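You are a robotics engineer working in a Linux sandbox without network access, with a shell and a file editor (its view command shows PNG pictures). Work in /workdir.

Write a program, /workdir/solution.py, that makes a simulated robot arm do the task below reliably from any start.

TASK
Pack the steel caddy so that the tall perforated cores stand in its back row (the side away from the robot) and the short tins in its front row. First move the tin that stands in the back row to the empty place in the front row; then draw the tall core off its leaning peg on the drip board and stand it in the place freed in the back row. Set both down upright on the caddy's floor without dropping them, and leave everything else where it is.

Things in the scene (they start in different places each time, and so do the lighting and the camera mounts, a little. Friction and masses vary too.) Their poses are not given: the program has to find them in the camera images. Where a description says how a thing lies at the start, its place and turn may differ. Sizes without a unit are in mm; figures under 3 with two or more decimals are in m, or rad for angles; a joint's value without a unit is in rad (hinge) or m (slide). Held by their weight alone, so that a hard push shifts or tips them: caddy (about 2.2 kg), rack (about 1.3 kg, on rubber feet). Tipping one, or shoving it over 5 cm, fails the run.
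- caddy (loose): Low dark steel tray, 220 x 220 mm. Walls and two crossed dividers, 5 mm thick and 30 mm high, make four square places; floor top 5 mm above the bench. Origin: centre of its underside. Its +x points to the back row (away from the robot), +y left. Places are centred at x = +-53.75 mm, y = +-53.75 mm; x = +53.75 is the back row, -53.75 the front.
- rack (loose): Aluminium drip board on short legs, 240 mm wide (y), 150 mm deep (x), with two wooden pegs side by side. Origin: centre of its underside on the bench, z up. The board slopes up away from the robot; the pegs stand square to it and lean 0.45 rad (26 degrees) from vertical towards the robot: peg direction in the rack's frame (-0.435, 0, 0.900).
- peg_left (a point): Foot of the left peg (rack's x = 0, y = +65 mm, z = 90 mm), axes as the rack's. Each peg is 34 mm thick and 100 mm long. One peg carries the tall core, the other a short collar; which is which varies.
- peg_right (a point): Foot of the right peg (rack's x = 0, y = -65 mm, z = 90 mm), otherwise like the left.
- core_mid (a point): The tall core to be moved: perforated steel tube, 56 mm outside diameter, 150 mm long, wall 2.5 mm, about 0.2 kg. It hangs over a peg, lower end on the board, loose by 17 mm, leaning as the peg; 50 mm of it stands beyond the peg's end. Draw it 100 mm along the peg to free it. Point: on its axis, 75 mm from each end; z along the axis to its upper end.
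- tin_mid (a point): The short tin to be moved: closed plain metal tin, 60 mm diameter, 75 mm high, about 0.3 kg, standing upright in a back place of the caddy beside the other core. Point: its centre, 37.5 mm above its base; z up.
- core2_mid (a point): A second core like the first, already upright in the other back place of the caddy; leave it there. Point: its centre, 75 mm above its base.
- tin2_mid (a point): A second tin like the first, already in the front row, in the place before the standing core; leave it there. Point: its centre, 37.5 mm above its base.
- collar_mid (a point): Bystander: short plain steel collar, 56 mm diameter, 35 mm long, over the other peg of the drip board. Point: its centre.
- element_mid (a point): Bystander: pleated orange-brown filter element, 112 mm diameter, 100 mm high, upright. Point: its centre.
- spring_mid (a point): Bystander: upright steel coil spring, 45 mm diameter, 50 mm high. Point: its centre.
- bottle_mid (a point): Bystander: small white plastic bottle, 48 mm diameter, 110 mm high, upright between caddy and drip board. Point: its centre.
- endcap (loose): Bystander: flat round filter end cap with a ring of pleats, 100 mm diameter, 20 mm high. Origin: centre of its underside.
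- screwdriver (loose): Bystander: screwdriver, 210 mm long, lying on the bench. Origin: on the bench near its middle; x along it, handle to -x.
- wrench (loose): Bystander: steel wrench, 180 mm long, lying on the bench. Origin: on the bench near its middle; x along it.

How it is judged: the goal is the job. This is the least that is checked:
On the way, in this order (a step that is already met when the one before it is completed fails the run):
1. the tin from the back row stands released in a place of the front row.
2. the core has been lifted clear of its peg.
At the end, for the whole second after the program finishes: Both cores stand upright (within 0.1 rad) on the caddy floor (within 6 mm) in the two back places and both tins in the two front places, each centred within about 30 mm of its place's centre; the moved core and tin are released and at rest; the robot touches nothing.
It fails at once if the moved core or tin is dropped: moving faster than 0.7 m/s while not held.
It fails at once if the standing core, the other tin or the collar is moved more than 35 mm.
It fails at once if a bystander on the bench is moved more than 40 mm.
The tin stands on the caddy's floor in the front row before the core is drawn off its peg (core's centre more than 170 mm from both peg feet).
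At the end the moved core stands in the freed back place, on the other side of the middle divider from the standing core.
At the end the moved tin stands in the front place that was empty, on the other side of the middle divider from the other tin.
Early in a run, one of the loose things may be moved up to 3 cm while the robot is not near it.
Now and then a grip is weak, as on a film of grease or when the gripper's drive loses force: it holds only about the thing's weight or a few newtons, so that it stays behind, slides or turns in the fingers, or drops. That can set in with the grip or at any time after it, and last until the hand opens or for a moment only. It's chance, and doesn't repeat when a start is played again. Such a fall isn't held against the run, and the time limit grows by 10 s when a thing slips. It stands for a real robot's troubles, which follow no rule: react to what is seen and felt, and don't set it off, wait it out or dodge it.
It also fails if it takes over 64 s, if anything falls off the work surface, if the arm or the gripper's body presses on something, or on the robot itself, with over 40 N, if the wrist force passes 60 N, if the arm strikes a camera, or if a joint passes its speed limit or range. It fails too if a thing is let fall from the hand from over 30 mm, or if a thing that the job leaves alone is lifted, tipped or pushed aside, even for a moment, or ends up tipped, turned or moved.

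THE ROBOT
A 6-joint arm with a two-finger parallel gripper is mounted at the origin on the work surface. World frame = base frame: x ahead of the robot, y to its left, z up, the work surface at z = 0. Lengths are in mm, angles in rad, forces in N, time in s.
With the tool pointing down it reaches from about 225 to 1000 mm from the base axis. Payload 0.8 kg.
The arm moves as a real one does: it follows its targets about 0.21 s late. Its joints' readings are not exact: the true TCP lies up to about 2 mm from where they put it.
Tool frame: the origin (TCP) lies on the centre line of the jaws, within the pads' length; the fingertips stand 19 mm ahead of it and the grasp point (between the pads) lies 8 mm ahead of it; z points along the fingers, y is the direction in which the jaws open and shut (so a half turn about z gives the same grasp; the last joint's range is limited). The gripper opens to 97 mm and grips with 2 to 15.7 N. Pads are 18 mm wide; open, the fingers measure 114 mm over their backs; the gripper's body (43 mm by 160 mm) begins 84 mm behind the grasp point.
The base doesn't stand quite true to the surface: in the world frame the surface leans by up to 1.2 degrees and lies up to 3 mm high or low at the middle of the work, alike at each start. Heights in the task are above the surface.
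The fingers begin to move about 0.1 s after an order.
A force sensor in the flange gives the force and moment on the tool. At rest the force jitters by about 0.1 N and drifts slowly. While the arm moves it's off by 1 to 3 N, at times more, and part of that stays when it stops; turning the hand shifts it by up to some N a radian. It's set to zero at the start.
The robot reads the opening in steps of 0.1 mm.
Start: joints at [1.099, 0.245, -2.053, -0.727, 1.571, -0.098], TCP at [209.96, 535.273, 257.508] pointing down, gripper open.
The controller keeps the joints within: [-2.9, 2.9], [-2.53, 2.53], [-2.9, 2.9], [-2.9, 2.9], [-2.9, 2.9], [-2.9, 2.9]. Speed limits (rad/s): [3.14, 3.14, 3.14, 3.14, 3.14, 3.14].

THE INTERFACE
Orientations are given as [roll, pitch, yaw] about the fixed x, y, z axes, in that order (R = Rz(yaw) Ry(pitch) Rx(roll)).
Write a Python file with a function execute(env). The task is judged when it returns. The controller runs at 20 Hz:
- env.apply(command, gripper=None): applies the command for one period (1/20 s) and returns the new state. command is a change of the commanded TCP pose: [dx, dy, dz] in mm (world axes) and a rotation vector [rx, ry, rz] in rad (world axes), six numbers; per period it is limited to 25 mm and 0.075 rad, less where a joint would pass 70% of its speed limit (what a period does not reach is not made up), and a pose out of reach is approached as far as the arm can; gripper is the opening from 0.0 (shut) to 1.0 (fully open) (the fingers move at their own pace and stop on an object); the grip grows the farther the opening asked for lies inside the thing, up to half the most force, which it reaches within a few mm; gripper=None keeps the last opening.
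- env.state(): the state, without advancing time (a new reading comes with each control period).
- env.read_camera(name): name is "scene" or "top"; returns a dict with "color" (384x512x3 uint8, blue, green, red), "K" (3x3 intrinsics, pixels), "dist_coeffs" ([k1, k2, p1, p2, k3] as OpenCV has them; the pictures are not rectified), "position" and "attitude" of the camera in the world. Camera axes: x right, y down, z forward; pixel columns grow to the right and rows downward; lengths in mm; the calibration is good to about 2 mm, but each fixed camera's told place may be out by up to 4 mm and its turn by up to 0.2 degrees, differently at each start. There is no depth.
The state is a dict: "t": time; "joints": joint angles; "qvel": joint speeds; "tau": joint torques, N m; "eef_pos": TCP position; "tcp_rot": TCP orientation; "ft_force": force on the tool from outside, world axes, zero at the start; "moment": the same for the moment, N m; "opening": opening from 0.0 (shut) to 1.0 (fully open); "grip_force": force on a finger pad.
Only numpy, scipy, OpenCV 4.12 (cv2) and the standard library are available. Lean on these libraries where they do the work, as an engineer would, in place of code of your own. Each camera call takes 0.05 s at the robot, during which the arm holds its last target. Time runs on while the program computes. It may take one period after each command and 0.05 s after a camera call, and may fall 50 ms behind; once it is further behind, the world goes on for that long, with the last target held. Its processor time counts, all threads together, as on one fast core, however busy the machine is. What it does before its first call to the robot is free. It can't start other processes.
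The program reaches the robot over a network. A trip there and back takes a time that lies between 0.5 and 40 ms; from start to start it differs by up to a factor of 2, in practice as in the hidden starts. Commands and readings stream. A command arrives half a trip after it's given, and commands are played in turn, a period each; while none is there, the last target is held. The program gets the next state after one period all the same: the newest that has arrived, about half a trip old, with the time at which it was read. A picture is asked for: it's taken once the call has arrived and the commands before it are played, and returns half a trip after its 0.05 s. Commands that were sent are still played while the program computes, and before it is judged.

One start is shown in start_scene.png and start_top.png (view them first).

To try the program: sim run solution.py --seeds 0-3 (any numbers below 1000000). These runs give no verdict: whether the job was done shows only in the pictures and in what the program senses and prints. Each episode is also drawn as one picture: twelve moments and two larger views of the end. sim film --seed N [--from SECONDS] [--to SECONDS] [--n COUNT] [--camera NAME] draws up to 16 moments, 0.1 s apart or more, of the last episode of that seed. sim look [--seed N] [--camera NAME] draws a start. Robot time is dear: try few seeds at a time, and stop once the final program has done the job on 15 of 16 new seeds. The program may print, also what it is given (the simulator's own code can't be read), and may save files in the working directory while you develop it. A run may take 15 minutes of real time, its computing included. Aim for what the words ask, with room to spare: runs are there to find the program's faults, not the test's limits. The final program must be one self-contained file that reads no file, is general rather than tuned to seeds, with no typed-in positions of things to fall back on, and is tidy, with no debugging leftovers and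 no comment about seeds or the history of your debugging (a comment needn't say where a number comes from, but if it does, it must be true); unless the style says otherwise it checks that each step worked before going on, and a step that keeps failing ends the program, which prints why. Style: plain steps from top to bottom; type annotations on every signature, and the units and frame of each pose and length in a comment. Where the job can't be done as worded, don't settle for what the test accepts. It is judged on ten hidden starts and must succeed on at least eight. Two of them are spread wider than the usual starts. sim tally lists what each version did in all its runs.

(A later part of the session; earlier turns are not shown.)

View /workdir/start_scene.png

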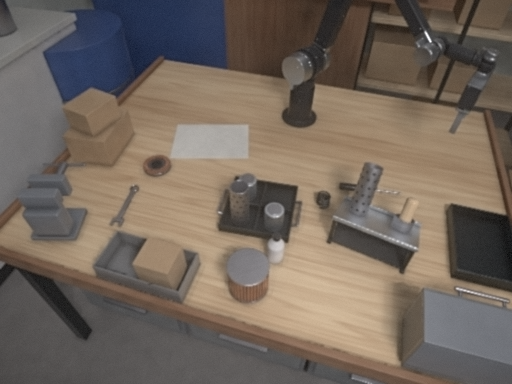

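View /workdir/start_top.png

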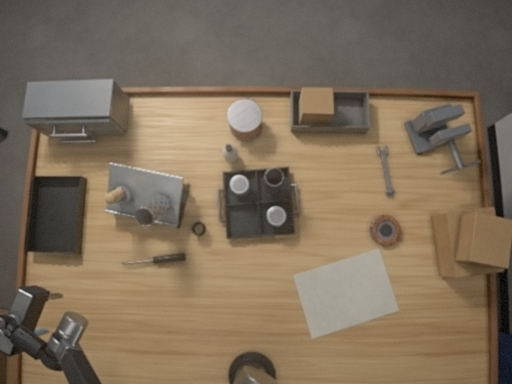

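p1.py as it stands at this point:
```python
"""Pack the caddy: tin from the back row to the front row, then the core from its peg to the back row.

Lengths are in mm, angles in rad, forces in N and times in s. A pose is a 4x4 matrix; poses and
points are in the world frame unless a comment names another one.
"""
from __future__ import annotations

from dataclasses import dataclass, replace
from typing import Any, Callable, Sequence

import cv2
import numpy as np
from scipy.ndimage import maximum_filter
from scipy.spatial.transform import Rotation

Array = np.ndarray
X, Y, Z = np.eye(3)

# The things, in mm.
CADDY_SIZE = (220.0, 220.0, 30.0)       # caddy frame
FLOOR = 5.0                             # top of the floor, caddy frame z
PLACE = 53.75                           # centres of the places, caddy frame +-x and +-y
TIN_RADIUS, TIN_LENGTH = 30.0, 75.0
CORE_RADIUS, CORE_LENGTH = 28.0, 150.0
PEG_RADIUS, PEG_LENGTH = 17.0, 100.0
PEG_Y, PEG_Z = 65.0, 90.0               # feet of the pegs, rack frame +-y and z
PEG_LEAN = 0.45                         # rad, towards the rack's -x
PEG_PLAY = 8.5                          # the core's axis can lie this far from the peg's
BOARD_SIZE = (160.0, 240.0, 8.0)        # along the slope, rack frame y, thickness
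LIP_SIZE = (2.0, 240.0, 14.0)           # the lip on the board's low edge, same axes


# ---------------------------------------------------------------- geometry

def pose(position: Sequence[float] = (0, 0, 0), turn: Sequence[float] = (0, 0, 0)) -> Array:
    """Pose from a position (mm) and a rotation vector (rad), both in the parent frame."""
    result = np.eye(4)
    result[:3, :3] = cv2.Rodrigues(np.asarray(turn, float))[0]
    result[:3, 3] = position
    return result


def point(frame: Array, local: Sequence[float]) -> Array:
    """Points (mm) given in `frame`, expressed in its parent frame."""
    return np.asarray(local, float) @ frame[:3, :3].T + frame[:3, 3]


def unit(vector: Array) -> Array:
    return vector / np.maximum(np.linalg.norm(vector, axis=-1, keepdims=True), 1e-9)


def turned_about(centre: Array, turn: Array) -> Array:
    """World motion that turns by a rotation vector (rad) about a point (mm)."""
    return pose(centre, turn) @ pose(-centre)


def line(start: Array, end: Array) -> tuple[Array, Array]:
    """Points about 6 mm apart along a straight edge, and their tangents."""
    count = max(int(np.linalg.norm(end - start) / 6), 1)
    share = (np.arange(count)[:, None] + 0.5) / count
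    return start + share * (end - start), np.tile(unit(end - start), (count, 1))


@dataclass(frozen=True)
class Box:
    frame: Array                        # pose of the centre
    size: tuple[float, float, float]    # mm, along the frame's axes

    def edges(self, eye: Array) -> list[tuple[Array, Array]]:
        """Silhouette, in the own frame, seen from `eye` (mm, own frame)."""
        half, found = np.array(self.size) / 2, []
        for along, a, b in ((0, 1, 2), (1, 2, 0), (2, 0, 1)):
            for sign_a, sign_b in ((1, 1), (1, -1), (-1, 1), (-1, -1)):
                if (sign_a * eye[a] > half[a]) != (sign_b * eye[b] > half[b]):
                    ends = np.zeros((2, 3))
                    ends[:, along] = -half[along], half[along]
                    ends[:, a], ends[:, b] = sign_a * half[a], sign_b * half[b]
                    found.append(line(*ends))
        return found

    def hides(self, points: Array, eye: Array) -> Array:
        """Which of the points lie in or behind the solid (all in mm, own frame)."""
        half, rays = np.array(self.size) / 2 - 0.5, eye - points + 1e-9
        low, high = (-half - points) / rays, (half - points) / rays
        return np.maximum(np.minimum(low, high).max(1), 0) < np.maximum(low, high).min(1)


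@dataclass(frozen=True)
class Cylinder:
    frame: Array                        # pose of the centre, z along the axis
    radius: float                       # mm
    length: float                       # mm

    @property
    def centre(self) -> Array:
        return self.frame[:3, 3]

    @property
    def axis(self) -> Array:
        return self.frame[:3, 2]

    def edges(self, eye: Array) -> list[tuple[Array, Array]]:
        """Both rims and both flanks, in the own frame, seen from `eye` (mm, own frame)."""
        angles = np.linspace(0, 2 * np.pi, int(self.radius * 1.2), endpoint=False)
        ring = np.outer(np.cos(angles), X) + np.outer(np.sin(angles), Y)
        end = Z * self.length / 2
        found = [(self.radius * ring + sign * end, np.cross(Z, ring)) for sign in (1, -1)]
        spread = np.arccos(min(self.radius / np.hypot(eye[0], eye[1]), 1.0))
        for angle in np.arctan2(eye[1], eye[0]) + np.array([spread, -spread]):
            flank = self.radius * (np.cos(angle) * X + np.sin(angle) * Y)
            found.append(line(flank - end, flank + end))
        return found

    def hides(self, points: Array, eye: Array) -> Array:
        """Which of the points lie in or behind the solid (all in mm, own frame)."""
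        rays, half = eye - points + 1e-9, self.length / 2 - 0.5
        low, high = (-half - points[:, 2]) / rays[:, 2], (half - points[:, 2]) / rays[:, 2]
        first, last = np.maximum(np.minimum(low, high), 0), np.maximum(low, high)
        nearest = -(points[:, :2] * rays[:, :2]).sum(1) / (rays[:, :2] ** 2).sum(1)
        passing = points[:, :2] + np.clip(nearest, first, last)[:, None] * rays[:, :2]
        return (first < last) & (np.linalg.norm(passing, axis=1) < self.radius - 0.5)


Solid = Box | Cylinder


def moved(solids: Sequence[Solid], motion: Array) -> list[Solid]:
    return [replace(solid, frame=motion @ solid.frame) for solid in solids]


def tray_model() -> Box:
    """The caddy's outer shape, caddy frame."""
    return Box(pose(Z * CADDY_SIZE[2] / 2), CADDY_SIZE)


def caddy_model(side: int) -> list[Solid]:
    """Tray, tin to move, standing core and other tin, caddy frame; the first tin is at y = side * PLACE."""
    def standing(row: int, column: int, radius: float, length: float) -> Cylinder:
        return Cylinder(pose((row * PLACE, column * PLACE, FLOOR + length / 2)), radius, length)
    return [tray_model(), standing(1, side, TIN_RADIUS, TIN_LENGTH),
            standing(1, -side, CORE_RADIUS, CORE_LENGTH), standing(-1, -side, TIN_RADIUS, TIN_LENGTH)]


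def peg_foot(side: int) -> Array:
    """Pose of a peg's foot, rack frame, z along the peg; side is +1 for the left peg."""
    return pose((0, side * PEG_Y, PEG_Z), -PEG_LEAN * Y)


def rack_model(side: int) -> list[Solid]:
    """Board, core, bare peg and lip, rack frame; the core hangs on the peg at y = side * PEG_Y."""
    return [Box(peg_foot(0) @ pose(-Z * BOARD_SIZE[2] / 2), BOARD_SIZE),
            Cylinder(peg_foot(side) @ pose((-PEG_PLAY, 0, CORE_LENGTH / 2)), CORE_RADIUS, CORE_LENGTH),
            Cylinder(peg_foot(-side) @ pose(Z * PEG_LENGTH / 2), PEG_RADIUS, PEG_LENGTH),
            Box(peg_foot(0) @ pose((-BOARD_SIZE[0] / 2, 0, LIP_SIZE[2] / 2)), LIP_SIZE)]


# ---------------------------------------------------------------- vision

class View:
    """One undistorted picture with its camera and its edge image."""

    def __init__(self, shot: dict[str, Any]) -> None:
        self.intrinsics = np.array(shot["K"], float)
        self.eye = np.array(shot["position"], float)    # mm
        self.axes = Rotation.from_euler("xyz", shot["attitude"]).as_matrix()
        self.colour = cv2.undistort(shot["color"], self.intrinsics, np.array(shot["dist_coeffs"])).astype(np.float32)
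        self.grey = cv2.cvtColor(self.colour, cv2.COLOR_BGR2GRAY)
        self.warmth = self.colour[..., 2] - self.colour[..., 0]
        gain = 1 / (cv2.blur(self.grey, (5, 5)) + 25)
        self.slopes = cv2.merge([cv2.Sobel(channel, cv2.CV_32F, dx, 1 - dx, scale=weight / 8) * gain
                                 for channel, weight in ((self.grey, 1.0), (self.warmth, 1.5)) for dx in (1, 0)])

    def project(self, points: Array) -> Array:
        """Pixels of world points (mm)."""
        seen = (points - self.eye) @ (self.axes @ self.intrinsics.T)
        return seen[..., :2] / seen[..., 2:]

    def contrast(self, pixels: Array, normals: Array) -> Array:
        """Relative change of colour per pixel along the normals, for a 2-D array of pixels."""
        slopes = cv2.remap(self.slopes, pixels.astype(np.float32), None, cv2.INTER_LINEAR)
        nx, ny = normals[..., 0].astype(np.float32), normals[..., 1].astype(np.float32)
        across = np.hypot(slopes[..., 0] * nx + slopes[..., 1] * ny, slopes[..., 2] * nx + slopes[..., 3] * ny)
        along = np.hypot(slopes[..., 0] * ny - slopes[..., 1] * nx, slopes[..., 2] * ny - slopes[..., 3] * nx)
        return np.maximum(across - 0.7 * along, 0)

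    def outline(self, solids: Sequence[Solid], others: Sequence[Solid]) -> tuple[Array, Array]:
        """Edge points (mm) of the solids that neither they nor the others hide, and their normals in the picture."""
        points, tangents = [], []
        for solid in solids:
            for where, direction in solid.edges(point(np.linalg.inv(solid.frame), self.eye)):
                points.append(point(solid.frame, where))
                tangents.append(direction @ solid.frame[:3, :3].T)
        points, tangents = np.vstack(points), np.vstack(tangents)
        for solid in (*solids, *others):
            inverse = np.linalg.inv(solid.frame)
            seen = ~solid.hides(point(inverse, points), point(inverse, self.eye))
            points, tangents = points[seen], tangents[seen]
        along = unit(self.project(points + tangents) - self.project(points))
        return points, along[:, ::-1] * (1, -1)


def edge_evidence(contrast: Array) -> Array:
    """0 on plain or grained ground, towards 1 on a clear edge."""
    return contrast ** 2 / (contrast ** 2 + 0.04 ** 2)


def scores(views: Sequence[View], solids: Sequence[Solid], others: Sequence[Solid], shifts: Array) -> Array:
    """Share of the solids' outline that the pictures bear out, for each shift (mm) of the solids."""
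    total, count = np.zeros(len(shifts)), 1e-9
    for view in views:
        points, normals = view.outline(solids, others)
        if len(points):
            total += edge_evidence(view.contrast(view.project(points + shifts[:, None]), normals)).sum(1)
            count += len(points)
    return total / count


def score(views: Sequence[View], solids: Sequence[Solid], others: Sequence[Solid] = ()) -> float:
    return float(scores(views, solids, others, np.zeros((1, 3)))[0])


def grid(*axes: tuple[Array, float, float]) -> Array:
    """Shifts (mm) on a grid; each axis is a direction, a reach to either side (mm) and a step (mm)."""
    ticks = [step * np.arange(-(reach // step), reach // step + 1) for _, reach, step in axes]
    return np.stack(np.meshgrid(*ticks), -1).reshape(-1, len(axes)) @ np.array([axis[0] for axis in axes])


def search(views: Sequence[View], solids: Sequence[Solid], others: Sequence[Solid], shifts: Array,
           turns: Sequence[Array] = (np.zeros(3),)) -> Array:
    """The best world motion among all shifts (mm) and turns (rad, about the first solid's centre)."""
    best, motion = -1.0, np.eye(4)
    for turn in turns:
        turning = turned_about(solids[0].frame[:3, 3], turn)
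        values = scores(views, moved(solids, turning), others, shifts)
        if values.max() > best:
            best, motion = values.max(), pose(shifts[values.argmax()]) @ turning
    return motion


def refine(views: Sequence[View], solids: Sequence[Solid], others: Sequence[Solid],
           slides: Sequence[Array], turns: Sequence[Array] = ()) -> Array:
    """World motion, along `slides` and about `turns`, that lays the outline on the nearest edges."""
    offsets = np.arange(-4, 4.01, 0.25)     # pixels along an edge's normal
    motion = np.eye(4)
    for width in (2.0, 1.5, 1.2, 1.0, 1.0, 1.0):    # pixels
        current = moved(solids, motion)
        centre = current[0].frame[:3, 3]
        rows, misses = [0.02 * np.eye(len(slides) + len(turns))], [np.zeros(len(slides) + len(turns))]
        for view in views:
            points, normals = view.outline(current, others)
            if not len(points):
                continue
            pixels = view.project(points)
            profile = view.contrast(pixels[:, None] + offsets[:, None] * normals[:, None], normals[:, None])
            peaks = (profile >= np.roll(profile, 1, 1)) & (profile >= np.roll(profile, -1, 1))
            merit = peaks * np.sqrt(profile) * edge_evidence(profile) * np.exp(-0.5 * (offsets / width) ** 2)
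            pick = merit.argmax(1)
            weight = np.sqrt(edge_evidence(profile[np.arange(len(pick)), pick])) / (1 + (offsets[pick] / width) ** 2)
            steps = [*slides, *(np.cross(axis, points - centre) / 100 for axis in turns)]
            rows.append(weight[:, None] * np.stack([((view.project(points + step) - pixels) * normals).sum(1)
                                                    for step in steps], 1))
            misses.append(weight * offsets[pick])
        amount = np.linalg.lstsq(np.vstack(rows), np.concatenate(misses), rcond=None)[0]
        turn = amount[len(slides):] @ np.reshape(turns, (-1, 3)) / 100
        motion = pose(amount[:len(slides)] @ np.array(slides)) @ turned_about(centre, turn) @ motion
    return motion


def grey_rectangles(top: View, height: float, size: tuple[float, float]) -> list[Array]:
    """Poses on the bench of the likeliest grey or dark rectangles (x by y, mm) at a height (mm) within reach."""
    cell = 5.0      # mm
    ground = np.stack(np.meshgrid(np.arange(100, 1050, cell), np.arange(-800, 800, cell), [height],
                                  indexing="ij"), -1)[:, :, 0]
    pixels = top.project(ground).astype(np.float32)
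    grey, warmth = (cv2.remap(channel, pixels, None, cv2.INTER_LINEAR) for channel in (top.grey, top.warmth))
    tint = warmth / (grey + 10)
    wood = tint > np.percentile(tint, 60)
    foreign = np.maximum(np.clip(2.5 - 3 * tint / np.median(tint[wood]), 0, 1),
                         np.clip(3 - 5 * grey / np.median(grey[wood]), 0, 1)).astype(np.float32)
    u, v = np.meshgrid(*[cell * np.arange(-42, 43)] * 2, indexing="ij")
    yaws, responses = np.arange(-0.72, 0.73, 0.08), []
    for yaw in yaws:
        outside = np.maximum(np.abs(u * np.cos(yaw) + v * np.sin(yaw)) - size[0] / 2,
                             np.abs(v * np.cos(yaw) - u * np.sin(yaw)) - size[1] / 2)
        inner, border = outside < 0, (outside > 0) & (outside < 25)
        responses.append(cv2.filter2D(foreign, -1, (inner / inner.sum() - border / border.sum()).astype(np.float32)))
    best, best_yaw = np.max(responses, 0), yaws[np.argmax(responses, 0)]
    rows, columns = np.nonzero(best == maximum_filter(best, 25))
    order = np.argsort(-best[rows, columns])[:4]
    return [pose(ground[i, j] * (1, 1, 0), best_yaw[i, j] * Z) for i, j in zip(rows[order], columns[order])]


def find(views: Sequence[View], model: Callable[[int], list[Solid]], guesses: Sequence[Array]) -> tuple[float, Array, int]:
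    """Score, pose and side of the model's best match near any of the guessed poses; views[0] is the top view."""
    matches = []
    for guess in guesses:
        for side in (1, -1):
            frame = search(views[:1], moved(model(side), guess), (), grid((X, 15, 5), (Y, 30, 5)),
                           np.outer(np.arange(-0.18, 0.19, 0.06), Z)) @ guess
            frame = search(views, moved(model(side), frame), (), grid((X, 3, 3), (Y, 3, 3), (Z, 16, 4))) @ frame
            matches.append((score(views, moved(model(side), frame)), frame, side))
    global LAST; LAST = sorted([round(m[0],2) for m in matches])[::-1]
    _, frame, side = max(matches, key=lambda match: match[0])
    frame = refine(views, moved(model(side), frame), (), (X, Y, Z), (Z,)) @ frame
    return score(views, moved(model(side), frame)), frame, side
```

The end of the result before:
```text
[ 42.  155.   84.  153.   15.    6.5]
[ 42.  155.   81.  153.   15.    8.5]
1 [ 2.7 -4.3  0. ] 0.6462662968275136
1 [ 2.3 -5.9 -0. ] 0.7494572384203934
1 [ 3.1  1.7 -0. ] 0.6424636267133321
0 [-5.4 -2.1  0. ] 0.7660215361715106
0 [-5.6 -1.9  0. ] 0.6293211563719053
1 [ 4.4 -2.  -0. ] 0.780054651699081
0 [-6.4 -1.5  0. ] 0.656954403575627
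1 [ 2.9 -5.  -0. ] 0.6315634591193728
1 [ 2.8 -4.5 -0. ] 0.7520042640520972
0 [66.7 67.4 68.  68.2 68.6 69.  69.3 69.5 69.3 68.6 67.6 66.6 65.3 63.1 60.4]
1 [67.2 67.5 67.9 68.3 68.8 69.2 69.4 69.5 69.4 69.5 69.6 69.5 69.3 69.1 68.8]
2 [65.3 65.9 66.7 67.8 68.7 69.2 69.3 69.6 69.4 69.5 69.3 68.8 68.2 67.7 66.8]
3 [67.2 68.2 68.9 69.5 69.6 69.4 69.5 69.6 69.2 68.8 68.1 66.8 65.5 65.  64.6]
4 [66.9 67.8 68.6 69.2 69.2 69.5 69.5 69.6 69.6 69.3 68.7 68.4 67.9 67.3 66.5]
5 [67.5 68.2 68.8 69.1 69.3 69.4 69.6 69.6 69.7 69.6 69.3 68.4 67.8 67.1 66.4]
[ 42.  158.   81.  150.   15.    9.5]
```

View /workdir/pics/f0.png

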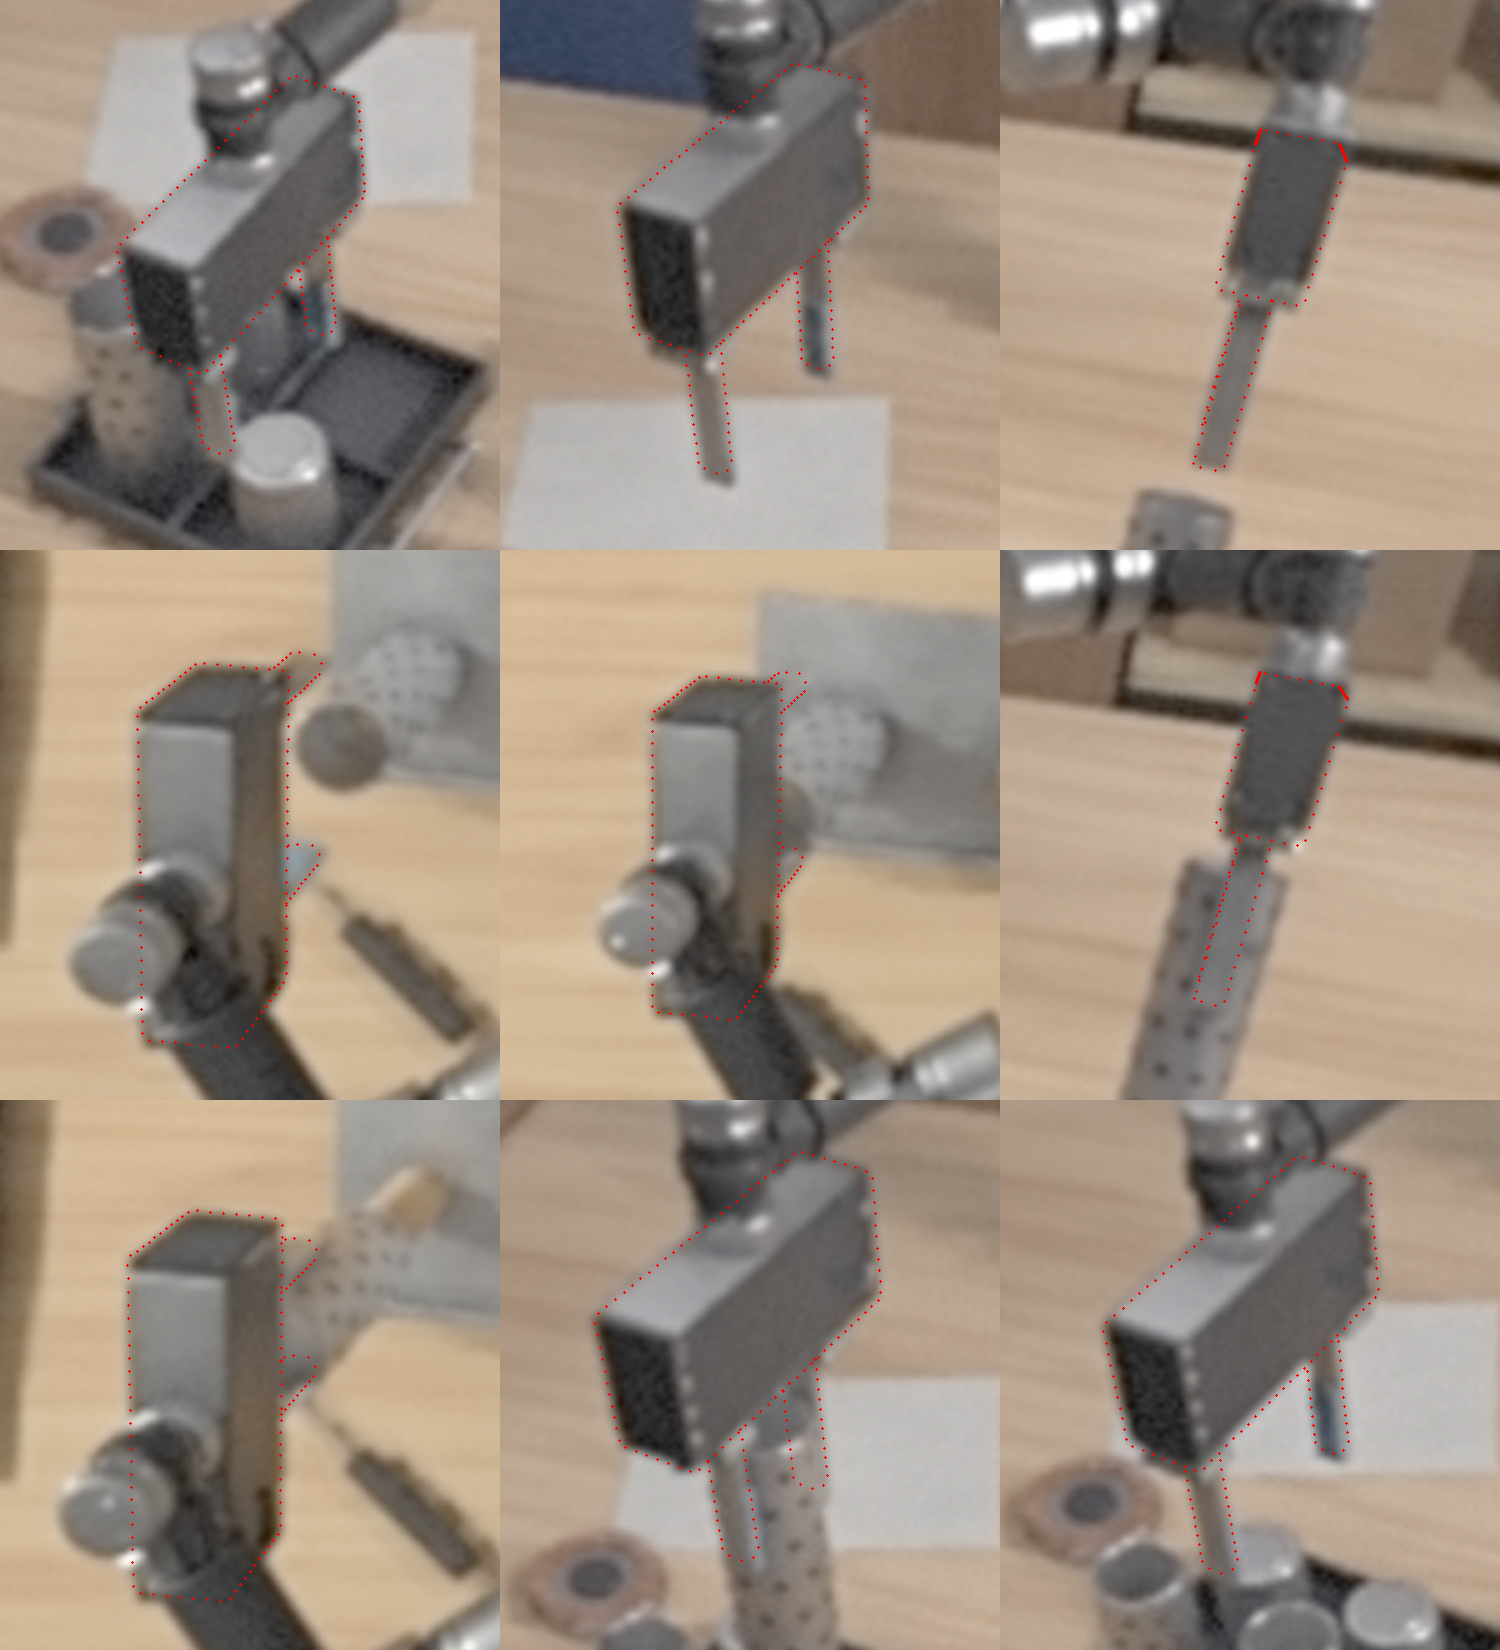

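```bash
cd /workdir; python3 - <<'E'
s=open('p1.py').read()
s=s.replace("    global LAST; LAST = sorted([round(m[0],2) for m in matches])[::-1]\n","")
s=s.replace('''

# ---------------------------------------------------------------- geometry
''','''
# The gripper, in mm. "Hand" is the tool frame shifted to the grasp point.
GRASP_AHEAD = 8.0                       # grasp point ahead of the TCP
TIP_AHEAD = 11.0                        # fingertips ahead of the grasp point
BODY_BEHIND = 84.0                      # near face of the body behind the grasp point
BODY_SIZE = (43.0, 160.0, 72.0)         # hand frame
FINGER_SECTION = (18.0, 8.5)            # hand frame x and y
STROKE = 97.0

PERIOD = 0.05                           # s
FAST, STEADY, CREEP = 450.0, 150.0, 16.0    # mm/s
TURN_RATE = 1.1                         # rad/s
TRAVEL_HEIGHT = 300.0                   # mm, world z of the hand at which the fingers clear everything
ATTEMPTS = 4


class Failure(Exception):
    """The job cannot go on."""


class Setback(Exception):
    """A step went wrong, but the thing can be fetched again."""


# ---------------------------------------------------------------- geometry
''',1)
s=s.replace('''

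# ---------------------------------------------------------------- vision
''','''

def hand_model(opening: float) -> list[Solid]:
    """Body and fingers, hand frame, at an opening in mm."""
    length = BODY_BEHIND + TIP_AHEAD
    return [Box(pose(-Z * (BODY_BEHIND + BODY_SIZE[2] / 2)), BODY_SIZE),
            *(Box(pose((0, sign * (opening + FINGER_SECTION[1]) / 2, TIP_AHEAD - length / 2)), (*FINGER_SECTION, length))
              for sign in (1, -1))]


# ---------------------------------------------------------------- vision
''',1)
s=s.replace('''    def __init__(self, shot: dict[str, Any]) -> None:
''','''    def __init__(self, shot: dict[str, Any], correction: Array) -> None:
        """`correction` (mm) is added to the camera's told place."""
''').replace('np.array(shot["position"], float)    # mm','np.array(shot["position"], float) + correction    # mm')
s=s.replace("from dataclasses import dataclass, replace","from dataclasses import dataclass, replace").replace("import maximum_filter","import maximum_filter, uniform_filter1d")
open('p2.py','w').write(s)
E
cat > rest.txt <<'E'


# ---------------------------------------------------------------- robot

DOWN = pose(turn=np.pi * X)     # hand pointing down, jaws along y


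def coordinates(hand: Array) -> Array:
    """Position (mm), lean from straight down (rotation vector, rad) and twist about the fingers (rad) of a hand pose."""
    x, y, z, w = Rotation.from_matrix((hand @ DOWN)[:3, :3]).as_quat(canonical=True)
    twist = 2 * np.arctan2(z, w)
    lean = Rotation.from_quat((x, y, z, w)) * Rotation.from_rotvec(-twist * Z)
    return np.r_[hand[:3, 3], lean.as_rotvec(), twist]


def hand_pose(values: Array) -> Array:
    """Inverse of `coordinates`."""
    return pose(values[:3], values[3:6]) @ pose(turn=values[6] * Z) @ DOWN


def at_height(hand: Array, height: float) -> Array:
    """The same pose, raised to at least `height` (mm, world z)."""
    return pose(Z * max(height - hand[2, 3], 0)) @ hand


class Robot:
    """The arm, the gripper and the cameras. All poses are those of the hand."""

    def __init__(self, env: Any) -> None:
        self.env = env
        self.state = env.state()
        self.home = self.target = self.hand
        self.held_width = 0.0       # mm, 0 while nothing is held
        self.corrections = {"top": np.zeros(3), "scene": np.zeros(3)}   # mm, of the cameras' places

    @property
    def hand(self) -> Array:
        turn = Rotation.from_euler("xyz", self.state["tcp_rot"]).as_rotvec()
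        return pose(self.state["eef_pos"], turn) @ pose(GRASP_AHEAD * Z)

    @property
    def opening(self) -> float:
        """In mm."""
        return STROKE * self.state["opening"]

    @property
    def shape(self) -> list[Solid]:
        return moved(hand_model(self.opening), self.hand)

    def look(self, *names: str) -> list[View]:
        return [View(self.env.read_camera(name), self.corrections[name]) for name in names]

    def tick(self, target: Array, opening: float | None = None) -> None:
        """Command a pose, and an opening in mm, for one period."""
        shift = point(target, -GRASP_AHEAD * Z) - point(self.target, -GRASP_AHEAD * Z)
        turn = Rotation.from_matrix(target[:3, :3] @ self.target[:3, :3].T).as_rotvec()
        self.state = self.env.apply(np.r_[shift, turn], None if opening is None else opening / STROKE)
        self.target = target
        if self.opening < self.held_width - 12:
            self.held_width = 0.0
            raise Setback("it slipped out of the fingers")

    def path(self, waypoints: Sequence[Array], speed: float) -> list[Array]:
        """One pose per period through the waypoints at `speed` (mm/s), with ends and corners eased."""
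        stops = np.array([coordinates(hand) for hand in (self.target, *waypoints)])
        legs = np.diff(stops, axis=0)
        durations = np.maximum(np.linalg.norm(legs[:, :3], axis=1) / speed, np.linalg.norm(legs[:, 3:], axis=1) / TURN_RATE)
        times = np.r_[0, np.cumsum(durations + 1e-6)]
        easing = 1 + 2 * int(np.ceil(speed / 150))      # periods
        ticks = PERIOD * np.arange(1 - easing // 2, np.ceil(times[-1] / PERIOD) + easing // 2 + 1)
        samples = np.stack([np.interp(ticks, times, column) for column in stops.T], 1)
        return [hand_pose(values) for values in uniform_filter1d(samples, easing, axis=0, mode="nearest")]

    def stop(self) -> None:
        """Bring the command back to where the hand is."""
        for hand in self.path([self.hand], FAST)[3::2]:
            self.tick(hand)

    def move(self, *waypoints: Array, speed: float, within: float = 2.0) -> None:
        """Pass through the waypoints and come within `within` mm of the last; stop on striking something."""
        start_force, path = np.array(self.state["ft_force"]), self.path(waypoints, speed)
        for count, hand in enumerate(path + path[-1:] * 20):
            self.tick(hand)
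            if np.linalg.norm(self.state["ft_force"] - start_force) > 12:
                self.stop()
                raise Setback("the hand met something on its way")
            if count >= len(path) - 1 and np.linalg.norm(self.hand[:3, 3] - hand[:3, 3]) < within:
                return
        miss = np.linalg.norm(self.hand[:3, 3] - self.target[:3, 3])
        if miss > 6:
            self.target = self.hand
            raise Setback(f"the arm stopped {miss:.0f} mm short of its goal")

    def touch_down(self, direction: Array, reach: float) -> bool:
        """Creep along a direction for up to `reach` mm, until the held thing is carried by something else."""
        pushes, start = [], self.target
        for distance in np.arange(0, reach + 4, CREEP * PERIOD):
            self.tick(pose(direction * distance) @ start)
            pushes.append(-direction @ self.state["ft_force"])
            if len(pushes) > 3 and pushes[-1] - np.median(pushes[:-1]) > 2.5:
                self.tick(pose(direction * (distance - 4)) @ start)
                return True
        return False

    def grip(self, width: float) -> None:
        """Shut the fingers on a thing `width` mm thick and check that they hold it."""
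        for _ in range(20):
            before = self.opening
            self.tick(self.target, width - 25)
            if self.state["grip_force"] > 5 and abs(self.opening - before) < 0.3:
                break
        if abs(self.opening - width) > 5 or self.state["grip_force"] <= 5:
            raise Setback(f"poor grip: {self.opening:.0f} mm wide with {self.state['grip_force']:.1f} N")
        self.held_width = self.opening

    def open(self, width: float) -> None:
        """Set the fingers `width` mm apart, with nothing held any more."""
        self.held_width = 0.0
        for _ in range(25):
            self.tick(self.target, width)
            if abs(self.opening - width) < 3:
                return
        raise Failure("the fingers do not open")


# ---------------------------------------------------------------- the things on the bench

@dataclass
class Bench:
    """Where things were last seen."""
    caddy: Array                    # pose
    column: int                     # +1 if the places to fill are the left ones, else -1
    rack: Array                     # pose
    peg: int                        # +1 if the core's peg is the left one, else -1
    things: dict[str, Cylinder]     # "tin" and "core", the two to be moved

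    def place(self, row: int) -> Array:
        """Pose of the middle of a place's floor; row is +1 for the back and -1 for the front."""
        return self.caddy @ pose((row * PLACE, self.column * PLACE, FLOOR))

    def foot(self) -> Array:
        """Pose of the foot of the core's peg, z along the peg."""
        return self.rack @ peg_foot(self.peg)

    def caddy_parts(self) -> list[Solid]:
        tray, _, *standing = moved(caddy_model(self.column), self.caddy)
        return [tray, *standing]

    def rack_parts(self) -> list[Solid]:
        board, _, *rest = moved(rack_model(self.peg), self.rack)
        return [board, *rest]

    def around(self, name: str) -> list[Solid]:
        """Everything known but the named thing."""
        return [*self.caddy_parts(), *self.rack_parts(), *(thing for key, thing in self.things.items() if key != name)]

    def on_peg(self, thing: Cylinder) -> bool:
        x, y, z = point(np.linalg.inv(self.foot()), thing.centre)
        return np.hypot(x, y) < 20 and abs(z - thing.length / 2) < 15

    def in_caddy(self, thing: Cylinder) -> bool:
        return np.abs(point(np.linalg.inv(self.caddy), thing.centre)[:2]).max() < CADDY_SIZE[0] / 2

    def stands_in(self, thing: Cylinder, row: int) -> bool:
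        x, y, z = point(np.linalg.inv(self.place(row)), thing.centre)
        return np.hypot(x, y) < 26 and abs(z - thing.length / 2) < 6 and abs(thing.axis[2]) > np.cos(0.1)


def survey(views: Sequence[View]) -> Bench:
    """Find the caddy, the rack and the two things to move; views are the top and the scene view."""
    caddy_score, caddy, column = find(views, caddy_model, grey_rectangles(views[0], 25, CADDY_SIZE[:2]))
    rack_score, rack, peg = find(views, rack_model, grey_rectangles(views[0], PEG_Z, (150, BOARD_SIZE[1])))
    if caddy_score < 0.5 or rack_score < 0.42:
        raise Setback(f"caddy and rack not both recognised (scores {caddy_score:.2f}, {rack_score:.2f})")
    return Bench(caddy, column, rack, peg, {"tin": moved(caddy_model(column), caddy)[1],
                                            "core": moved(rack_model(peg), rack)[1]})


def align_cameras(robot: Robot) -> None:
    """Correct each camera's place so that it sees the hand where the joints put it."""
    for name, view in zip(("top", "scene"), robot.look("top", "scene")):
        right, down = view.axes.T[:2]
        motion = search([view], robot.shape, (), grid((right, 14, 1), (down, 14, 1)))
        motion = refine([view], moved(robot.shape, motion), (), (right, down)) @ motion
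        if score([view], moved(robot.shape, motion)) < 0.45:
            print(f"The {name} camera does not show the hand clearly; its told place is kept.")
        else:
            robot.corrections[name] = robot.corrections[name] - motion[:3, 3]


def shift_of(views: Sequence[View], solids: Sequence[Solid], others: Sequence[Solid]) -> Array:
    """World motion of solids that may have been pushed along the bench; their height needs two views."""
    motion = search(views, solids, others, grid((X, 40, 4), (Y, 40, 4)), np.outer(np.arange(-3, 4) * 0.05, Z))
    return refine(views, moved(solids, motion), others, (X, Y, Z)[:len(views) + 1], (Z,)) @ motion


def follow_caddy(bench: Bench, views: Sequence[View], others: Sequence[Solid]) -> None:
    """Update the caddy's pose, and with it the tin's if that stands in it."""
    tin = [bench.things["tin"]] * int(bench.in_caddy(bench.things["tin"]))
    motion = shift_of(views, bench.caddy_parts(), [*others, *tin])
    if score(views, moved(bench.caddy_parts(), motion), [*others, *moved(tin, motion)]) < 0.4:
        raise Setback("the caddy is not where it was seen")
    bench.caddy = motion @ bench.caddy
    bench.things["tin"], = moved(tin, motion) or [bench.things["tin"]]


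def follow_rack(bench: Bench, views: Sequence[View], others: Sequence[Solid]) -> None:
    """Update the pose of the rack with the core on its peg."""
    solids = moved(rack_model(bench.peg), bench.rack)
    motion = shift_of(views, solids, others)
    if score(views, moved(solids, motion), others) < 0.4:
        raise Setback("the rack with the core is not where it was seen")
    bench.rack = motion @ bench.rack
    bench.things["core"] = moved(solids, motion)[1]


def seen_near(views: Sequence[View], guess: Cylinder, others: Sequence[Solid], reach: float) -> tuple[float, Cylinder]:
    """Score and pose of the best match within `reach` mm of the guess, across its axis."""
    across = guess.frame[:3, :2].T
    thing, = moved([guess], search(views, [guess], others, grid((across[0], reach, 2), (across[1], reach, 2))))
    thing, = moved([thing], refine(views, [thing], others, across))
    return score(views, [thing], others), thing


def seen_in_hand(robot: Robot, bench: Bench, name: str, grasp: Array) -> Array:
    """The grasp (hand in the thing's frame) as the scene camera shows it: the thing may have slid or turned."""
    views, hand = robot.look("scene"), robot.hand
    others = [*robot.shape, *bench.around(name)]
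    expected = replace(bench.things[name], frame=hand @ np.linalg.inv(grasp))
    depth = expected.length / 2 - grasp[2, 3] + TIP_AHEAD
    sideways, jaws = np.cross(hand[:3, 1], expected.axis), hand[:3, 1]
    unmoved = scores(views, [expected], others, grid((expected.axis, 4, 2), (sideways, 4, 2))).max()
    matches = []
    for angle in np.arange(-0.6, 0.61, 0.06):
        turned, = moved([expected], turned_about(hand[:3, 3], angle * jaws))
        shifts = grid((turned.axis, depth / 2 + 2, 2), (np.cross(jaws, turned.axis), 6, 2)) - turned.axis * depth / 2
        values = scores(views, [turned], others, shifts)
        matches.append((values.max(), pose(shifts[values.argmax()]) @ turned.frame))
    value, frame = max(matches, key=lambda match: match[0])
    return np.linalg.inv(frame) @ hand if value > unmoved + 0.1 else grasp


# ---------------------------------------------------------------- handling

def end_grasp(thing: Cylinder) -> Array:
    """Hand in the thing's frame for a grasp over its upper end, with the jaws along its x."""
    depth = min(thing.length / 3, 58) if thing.length < 100 else 58
    return pose(Z * (thing.length / 2 - depth), np.pi / 2 * Z) @ DOWN


def backed_off(hand: Array, distance: float) -> Array:
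    return hand @ pose(-distance * Z)


def travel(robot: Robot, goal: Array, height: float = TRAVEL_HEIGHT, within: float = 3.0) -> None:
    """Go to a pose by way of a safe height (mm, world z)."""
    if np.linalg.norm((goal - robot.target)[:2, 3]) < 50:
        height = min(height, max(goal[2, 3], robot.target[2, 3]))
    robot.move(at_height(robot.target, height), at_height(goal, height), goal, speed=FAST, within=within)


def set_down(robot: Robot, hand: Array, direction: Array, width: float) -> None:
    """Lower the held thing along a direction until it rests, near the pose `hand`, and let go."""
    robot.move(pose(-7 * direction) @ hand, speed=STEADY, within=3.0)
    if not robot.touch_down(direction, 19):
        print("No support felt at the expected height.")
    robot.open(width)


def fetch(robot: Robot, bench: Bench, name: str) -> Array:
    """Grip the thing and lift it clear; returns the grasp (hand in the thing's frame)."""
    thing = bench.things[name]
    grasp, on_peg = end_grasp(thing), bench.on_peg(thing)
    stand_off = thing.length / 2 - grasp[2, 3] + TIP_AHEAD + 45
    travel(robot, backed_off(thing.frame @ grasp, stand_off))
    robot.open(STROKE)
    views = robot.look("scene")
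    (follow_rack if on_peg else follow_caddy)(bench, views, robot.shape)
    value, thing = seen_near(views, bench.things[name], [*robot.shape, *bench.around(name)], 4 if on_peg else 24)
    if value < 0.45:
        raise Setback("it is not where it was seen")
    bench.things[name] = thing

    hand = thing.frame @ grasp
    lift = pose(50 * Z)
    if on_peg:
        to_peg = np.linalg.inv(bench.foot()) @ thing.frame
        to_peg = -bench.foot()[:3, :2] @ to_peg[:2, 3]
        hand = pose(0.4 * to_peg) @ hand
        lift = pose(thing.axis * (PEG_LENGTH + 20) + 0.5 * to_peg)
    robot.move(backed_off(hand, stand_off - 15), hand, speed=STEADY)
    robot.grip(2 * thing.radius)
    robot.move(lift @ hand, speed=STEADY, within=3.0)
    held = seen_in_hand(robot, bench, name, grasp)
    slid = held[2, 3] - grasp[2, 3]
    if slid > 7:
        set_down(robot, pose(slid * unit(lift[:3, 3])) @ hand, -unit(lift[:3, 3]), STROKE)
        raise Setback(f"it slid {slid:.0f} mm in the fingers and was put back")
    return grasp


def deliver(robot: Robot, bench: Bench, name: str, row: int, grasp: Array) -> None:
    """Carry the held thing over its place and stand it there."""
    thing = bench.things[name]
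    upright = pose(Z * thing.length / 2)
    hand = bench.place(row) @ upright @ grasp
    if name == "tin":
        robot.move(pose(50 * Z) @ hand, speed=STEADY, within=3.0)
    else:
        travel(robot, pose(70 * Z) @ hand, height=340)
    held = seen_in_hand(robot, bench, name, grasp)
    follow_caddy(bench, robot.look("scene"), [*robot.shape, replace(thing, frame=robot.hand @ np.linalg.inv(held))])
    hand = bench.place(row) @ upright @ held
    robot.move(pose(Z * (robot.target[2, 3] - hand[2, 3])) @ hand, speed=STEADY, within=6.0)
    set_down(robot, hand, -Z, STROKE)


def find_again(robot: Robot, bench: Bench, name: str, row: int) -> None:
    """Back the hand off and see where the thing is now."""
    robot.open(STROKE)
    robot.move(backed_off(robot.target, 110), speed=FAST / 2, within=6.0)
    views, thing = robot.look("scene"), bench.things[name]
    others = [*robot.shape, *bench.around(name)]
    guesses = [(bench.place(r) @ pose(Z * thing.length / 2), 24) for r in {row, 1}]
    if name == "core":
        guesses.append((moved(rack_model(bench.peg), bench.rack)[1].frame, 6))
    value, thing = max((seen_near(views, replace(thing, frame=frame), others, reach) for frame, reach in guesses),
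                       key=lambda match: match[0])
    if value < 0.5:
        raise Failure(f"the {name} is lost")
    bench.things[name] = thing


def transfer(robot: Robot, bench: Bench, name: str, row: int) -> None:
    """Stand the named thing in its place of a row (+1 back, -1 front), trying again after a setback."""
    for _ in range(ATTEMPTS):
        try:
            deliver(robot, bench, name, row, fetch(robot, bench, name))
        except Setback as setback:
            print(f"{robot.state['t']:.1f} s, {name}: {setback}.")
        find_again(robot, bench, name, row)
        if bench.stands_in(bench.things[name], row):
            print(f"{robot.state['t']:.1f} s: the {name} stands in its place.")
            return
    raise Failure(f"the {name} is not in its place after {ATTEMPTS} attempts")


def execute(env: Any) -> None:
    robot = Robot(env)
    try:
        # 1. Find the caddy and the rack.
        bench = survey(robot.look("top", "scene"))

        # 2. Show the hand to both cameras, broadside, above the core; then measure again with the cameras corrected.
        travel(robot, bench.foot() @ pose(Z * (CORE_LENGTH + 60)) @ DOWN, within=1.5)
        align_cameras(robot)
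        views = robot.look("top", "scene")
        follow_caddy(bench, views, robot.shape)
        follow_rack(bench, views, robot.shape)

        # 3. Tin to the front row.
        transfer(robot, bench, "tin", -1)

        # 4. Core to the back row.
        transfer(robot, bench, "core", 1)
    except (Failure, Setback) as reason:
        print(f"Stopped at {robot.state['t']:.1f} s: {reason}.")
E
cat p2.py rest.txt > solution.py
cat > devtail.txt <<'E'


# ---- development wrapper
import pickle, functools
_execute = execute
EV = []
def _trace(name, show):
    f = globals()[name]
    def g(*a, **k):
        r = f(*a, **k)
        print('  ', name, show(a, r)); EV.append((name, len(_W.shots), r if name != 'x' else None))
        return r
    globals()[name] = g
np.set_printoptions(precision=1, suppress=True, linewidth=200)
_trace('align_cameras', lambda a, r: a[0].corrections)
_trace('follow_caddy', lambda a, r: (a[0].caddy[:3, 3], round(float(np.arctan2(a[0].caddy[1, 0], a[0].caddy[0, 0])), 2)))
_trace('follow_rack', lambda a, r: (a[0].rack[:3, 3], round(float(np.arctan2(a[0].rack[1, 0], a[0].rack[0, 0])), 2)))
_trace('seen_near', lambda a, r: (round(r[0], 2), r[1].centre - a[1].centre))
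_trace('seen_in_hand', lambda a, r: (r[:3, 3] - a[3][:3, 3], round(float(Rotation.from_matrix(r[:3,:3] @ a[3][:3,:3].T).magnitude()), 2)))
class Wrap:
    def __init__(s, env): s.env, s.log, s.shots, s.g = env, [], [], 1.0
    def state(s): return s.env.state()
    def apply(s, c, gripper=None):
        if gripper is not None: s.g = gripper
        st = s.env.apply(c, FAULT(s, gripper)); s.log.append((st, c, s.g)); return st
    def read_camera(s, n):
        r = s.env.read_camera(n); s.shots.append((n, r, s.log[-1][0] if s.log else s.env.state())); return r
def FAULT(s, g): return g
def execute(env):
    global _W
    _W = Wrap(env)
    try: _execute(_W)
    finally:
        tag = int(abs(_W.shots[0][1]['position'][0] * 1000)); print('tag', tag)
        pickle.dump((_W.log, _W.shots), open(f'/workdir/data/r{tag}.pkl', 'wb'))
E
cat solution.py devtail.txt > dev.py; sim run dev.py --seeds 0-3
```

```text
seed 0: ran (25.72 s, 0.73 s of it while the program computed)
  peaks (forces smoothed over 0.04 s; joint_speed as a share of its limit): {'wrist_N': 11.51, 'joint_speed': 0.53}
  printed:
       align_cameras {'top': array([-0.6, -5.5, -0.1]), 'scene': array([ 6.9, -1.7, -5.7])}
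       follow_caddy (array([ 551.9, -262.1,   -1.2]), -0.24)
       follow_rack (array([666.5, 205.5,   4. ]), -0.24)
       follow_caddy (array([ 551.5, -260.4,   -1.2]), -0.25)
       seen_near (0.95, array([1.5, 0.1, 0. ]))
       seen_in_hand (array([0., 0., 0.]), 0.0)
       seen_in_hand (array([0., 0., 0.]), 0.0)
       follow_caddy (array([ 551.6, -260.9,   -1.2]), -0.24)
       seen_near (0.28, array([-11.9,   9.4,   0. ]))
       seen_near (0.88, array([ 4.8, -1.8,  0. ]))
    13.2 s: the tin stands in its place.
       follow_rack (array([666.7, 206.8,   4. ]), -0.23)
       seen_near (0.68, array([-0.6,  0.1, -0.3]))
       seen_in_hand (array([0., 0., 0.]), 0.0)
       seen_in_hand (array([0., 0., 0.]), 0.0)
       follow_caddy (array([ 551.3, -261.1,   -1.2]), -0.24)
       seen_near (0.77, array([9.7, 4.3, 0. ]))
       seen_near (0.16, array([  4.6, -11.9,   3.5]))
    24.3 s: the core stands in its place.
    tag 371413
seed 1: ran (24.97 s, 0.88 s of it while the program computed)
  peaks (forces smoothed over 0.04 s; joint_speed as a share of its limit): {'wrist_N': 14.16, 'joint_speed': 0.51}
  printed:
       align_cameras {'top': array([ 3.3, -7.7,  0.6]), 'scene': array([ 2. , -0.5, -1.7])}
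       follow_caddy (array([447.8, -71.8,  -5.7]), 0.23)
       follow_rack (array([555.5, 248.5,  -0. ]), 0.12)
       follow_caddy (array([445.8, -72.5,  -5.7]), 0.22)
       seen_near (0.87, array([3.8, 1.8, 0. ]))
       seen_in_hand (array([0., 0., 0.]), 0.0)
       seen_in_hand (array([0., 0., 0.]), 0.0)
       follow_caddy (array([445.8, -72.4,  -5.7]), 0.22)
       seen_near (0.48, array([-27.3,  18.3,   0. ]))
       seen_near (0.79, array([3. , 0.6, 0. ]))
    13.4 s: the tin stands in its place.
       follow_rack (array([556.6, 248.3,  -0. ]), 0.13)
       seen_near (0.64, array([-3. , -0.1, -1.5]))
       seen_in_hand (array([0., 0., 0.]), 0.0)
       seen_in_hand (array([0., 0., 0.]), 0.0)
       follow_caddy (array([446.1, -72.5,  -5.7]), 0.22)
       seen_near (0.78, array([-2.2, -0.6,  0. ]))
       seen_near (0.21, array([ -0.9, -12. ,  -1.2]))
    23.6 s: the core stands in its place.
    tag 356675
seed 2: ran (31.11 s, 0.79 s of it while the program computed)
  peaks (forces smoothed over 0.04 s; joint_speed as a share of its limit): {'wrist_N': 12.47, 'joint_speed': 0.54}
  printed:
       align_cameras {'top': array([-1. , -5.4, -0.1]), 'scene': array([ 2.6, -3.3, -1.3])}
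       follow_caddy (array([ 585.2, -185. ,   -2.6]), -0.2)
       follow_rack (array([540.1, 210. ,  -1.4]), -0.08)
       follow_caddy (array([ 583.9, -183.5,   -2.6]), -0.2)
       seen_near (0.95, array([2.3, 1.8, 0. ]))
    8.6 s, tin: it slipped out of the fingers.
       seen_near (0.97, array([2. , 1.4, 0. ]))
       seen_near (0.4, array([22.6, 18.7,  0. ]))
       follow_caddy (array([ 585.5, -180.6,   -2.6]), -0.2)
       seen_near (0.96, array([-1.4, -2.2,  0. ]))
       seen_in_hand (array([0., 0., 0.]), 0.0)
       seen_in_hand (array([0., 0., 0.]), 0.0)
       follow_caddy (array([ 585. , -181.3,   -2.6]), -0.19)
       seen_near (0.45, array([-29.2, -13.2,   0. ]))
       seen_near (0.88, array([ 5.5, -2. ,  0. ]))
    18.0 s: the tin stands in its place.
       follow_rack (array([540.4, 211. ,  -1.4]), -0.08)
       seen_near (0.55, array([-13.2,   0.9,  -6.4]))
       seen_in_hand (array([0., 0., 0.]), 0.0)
       seen_in_hand (array([0., 0., 0.]), 0.0)
       follow_caddy (array([ 583.1, -184.5,   -2.6]), -0.2)
       seen_near (0.81, array([ 1. , -1.2,  0. ]))
       seen_near (0.23, array([-12.5,  -8.8,  -5.7]))
    29.7 s: the core stands in its place.
    tag 366391
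seed 3: ran (44.03 s, 0.84 s of it while the program computed)
  peaks (forces smoothed over 0.04 s; joint_speed as a share of its limit): {'wrist_N': 9.73, 'joint_speed': 0.5}
  printed:
       align_cameras {'top': array([ 4.8, -3.2,  0.7]), 'scene': array([ 2. , -1.1, -1.5])}
       follow_caddy (array([ 608.6, -136.7,    0.7]), 0.05)
       follow_rack (array([574.5, 381. ,   7. ]), -0.26)
       follow_caddy (array([ 606.7, -132.7,    0.7]), 0.05)
       seen_near (0.93, array([3.4, 2.1, 0. ]))
    8.9 s, tin: it slipped out of the fingers.
       seen_near (0.97, array([4.8, 3.2, 0. ]))
       seen_near (0.46, array([21. , -5.8,  0. ]))
       follow_caddy (array([ 606.8, -132.8,    0.7]), 0.05)
       seen_near (0.95, array([0.8, 0.2, 0. ]))
       seen_in_hand (array([0., 0., 0.]), 0.0)
       seen_in_hand (array([0., 0., 0.]), 0.0)
       follow_caddy (array([ 606.9, -132.3,    0.7]), 0.05)
       seen_near (0.36, array([ 25., -13.,   0.]))
       seen_near (0.9, array([ 7.7, -0.6,  0. ]))
    18.1 s: the tin stands in its place.
       follow_rack (array([573.5, 382.6,   7. ]), -0.25)
       seen_near (0.6, array([-2.6,  1.1, -1.4]))
       seen_in_hand (array([-0. , -2. , 22.5]), 0.0)
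    26.5 s, core: it slid 22 mm in the fingers and was put back.
       seen_near (0.71, array([-33. ,  17.8,   0. ]))
       seen_near (0.62, array([ 0.2,  2.3, -0.2]))
       follow_caddy (array([ 607. , -132.8,    0.7]), 0.05)
       seen_near (0.68, array([0.3, 0.2, 0. ]))
    31.9 s, core: poor grip: 31 mm wide with 0.0 N.
       seen_near (0.68, array([-32.6,  18.8,   0. ]))
       seen_near (0.6, array([-1.1,  2.5, -0.8]))
       follow_caddy (array([ 606.9, -132.6,    0.7]), 0.05)
       seen_near (0.68, array([-0. , -0.4,  0. ]))
    36.5 s, core: poor grip: 31 mm wide with 0.0 N.
       seen_near (0.69, array([-32.5,  18.5,   0. ]))
       seen_near (0.62, array([1.1, 2.2, 0.3]))
       follow_caddy (array([ 607. , -132.7,    0.7]), 0.05)
       seen_near (0.69, array([-0.1, -0.1,  0. ]))
    41.1 s, core: poor grip: 31 mm wide with 0.0 N.
       seen_near (0.67, array([-32.5,  18.6,   0. ]))
       seen_near (0.6, array([-1.6,  2.4, -1. ]))
    Stopped at 42.7 s: the core is not in its place after 4 attempts.
    tag 379669
seed 0 drawn, picture: /workdir/pics/film_21_0.png
seed 1 drawn, picture: /workdir/pics/film_21_1.png
seed 2 drawn, picture: /workdir/pics/film_21_2.png
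seed 3 drawn, picture: /workdir/pics/film_21_3.png
4 run
```

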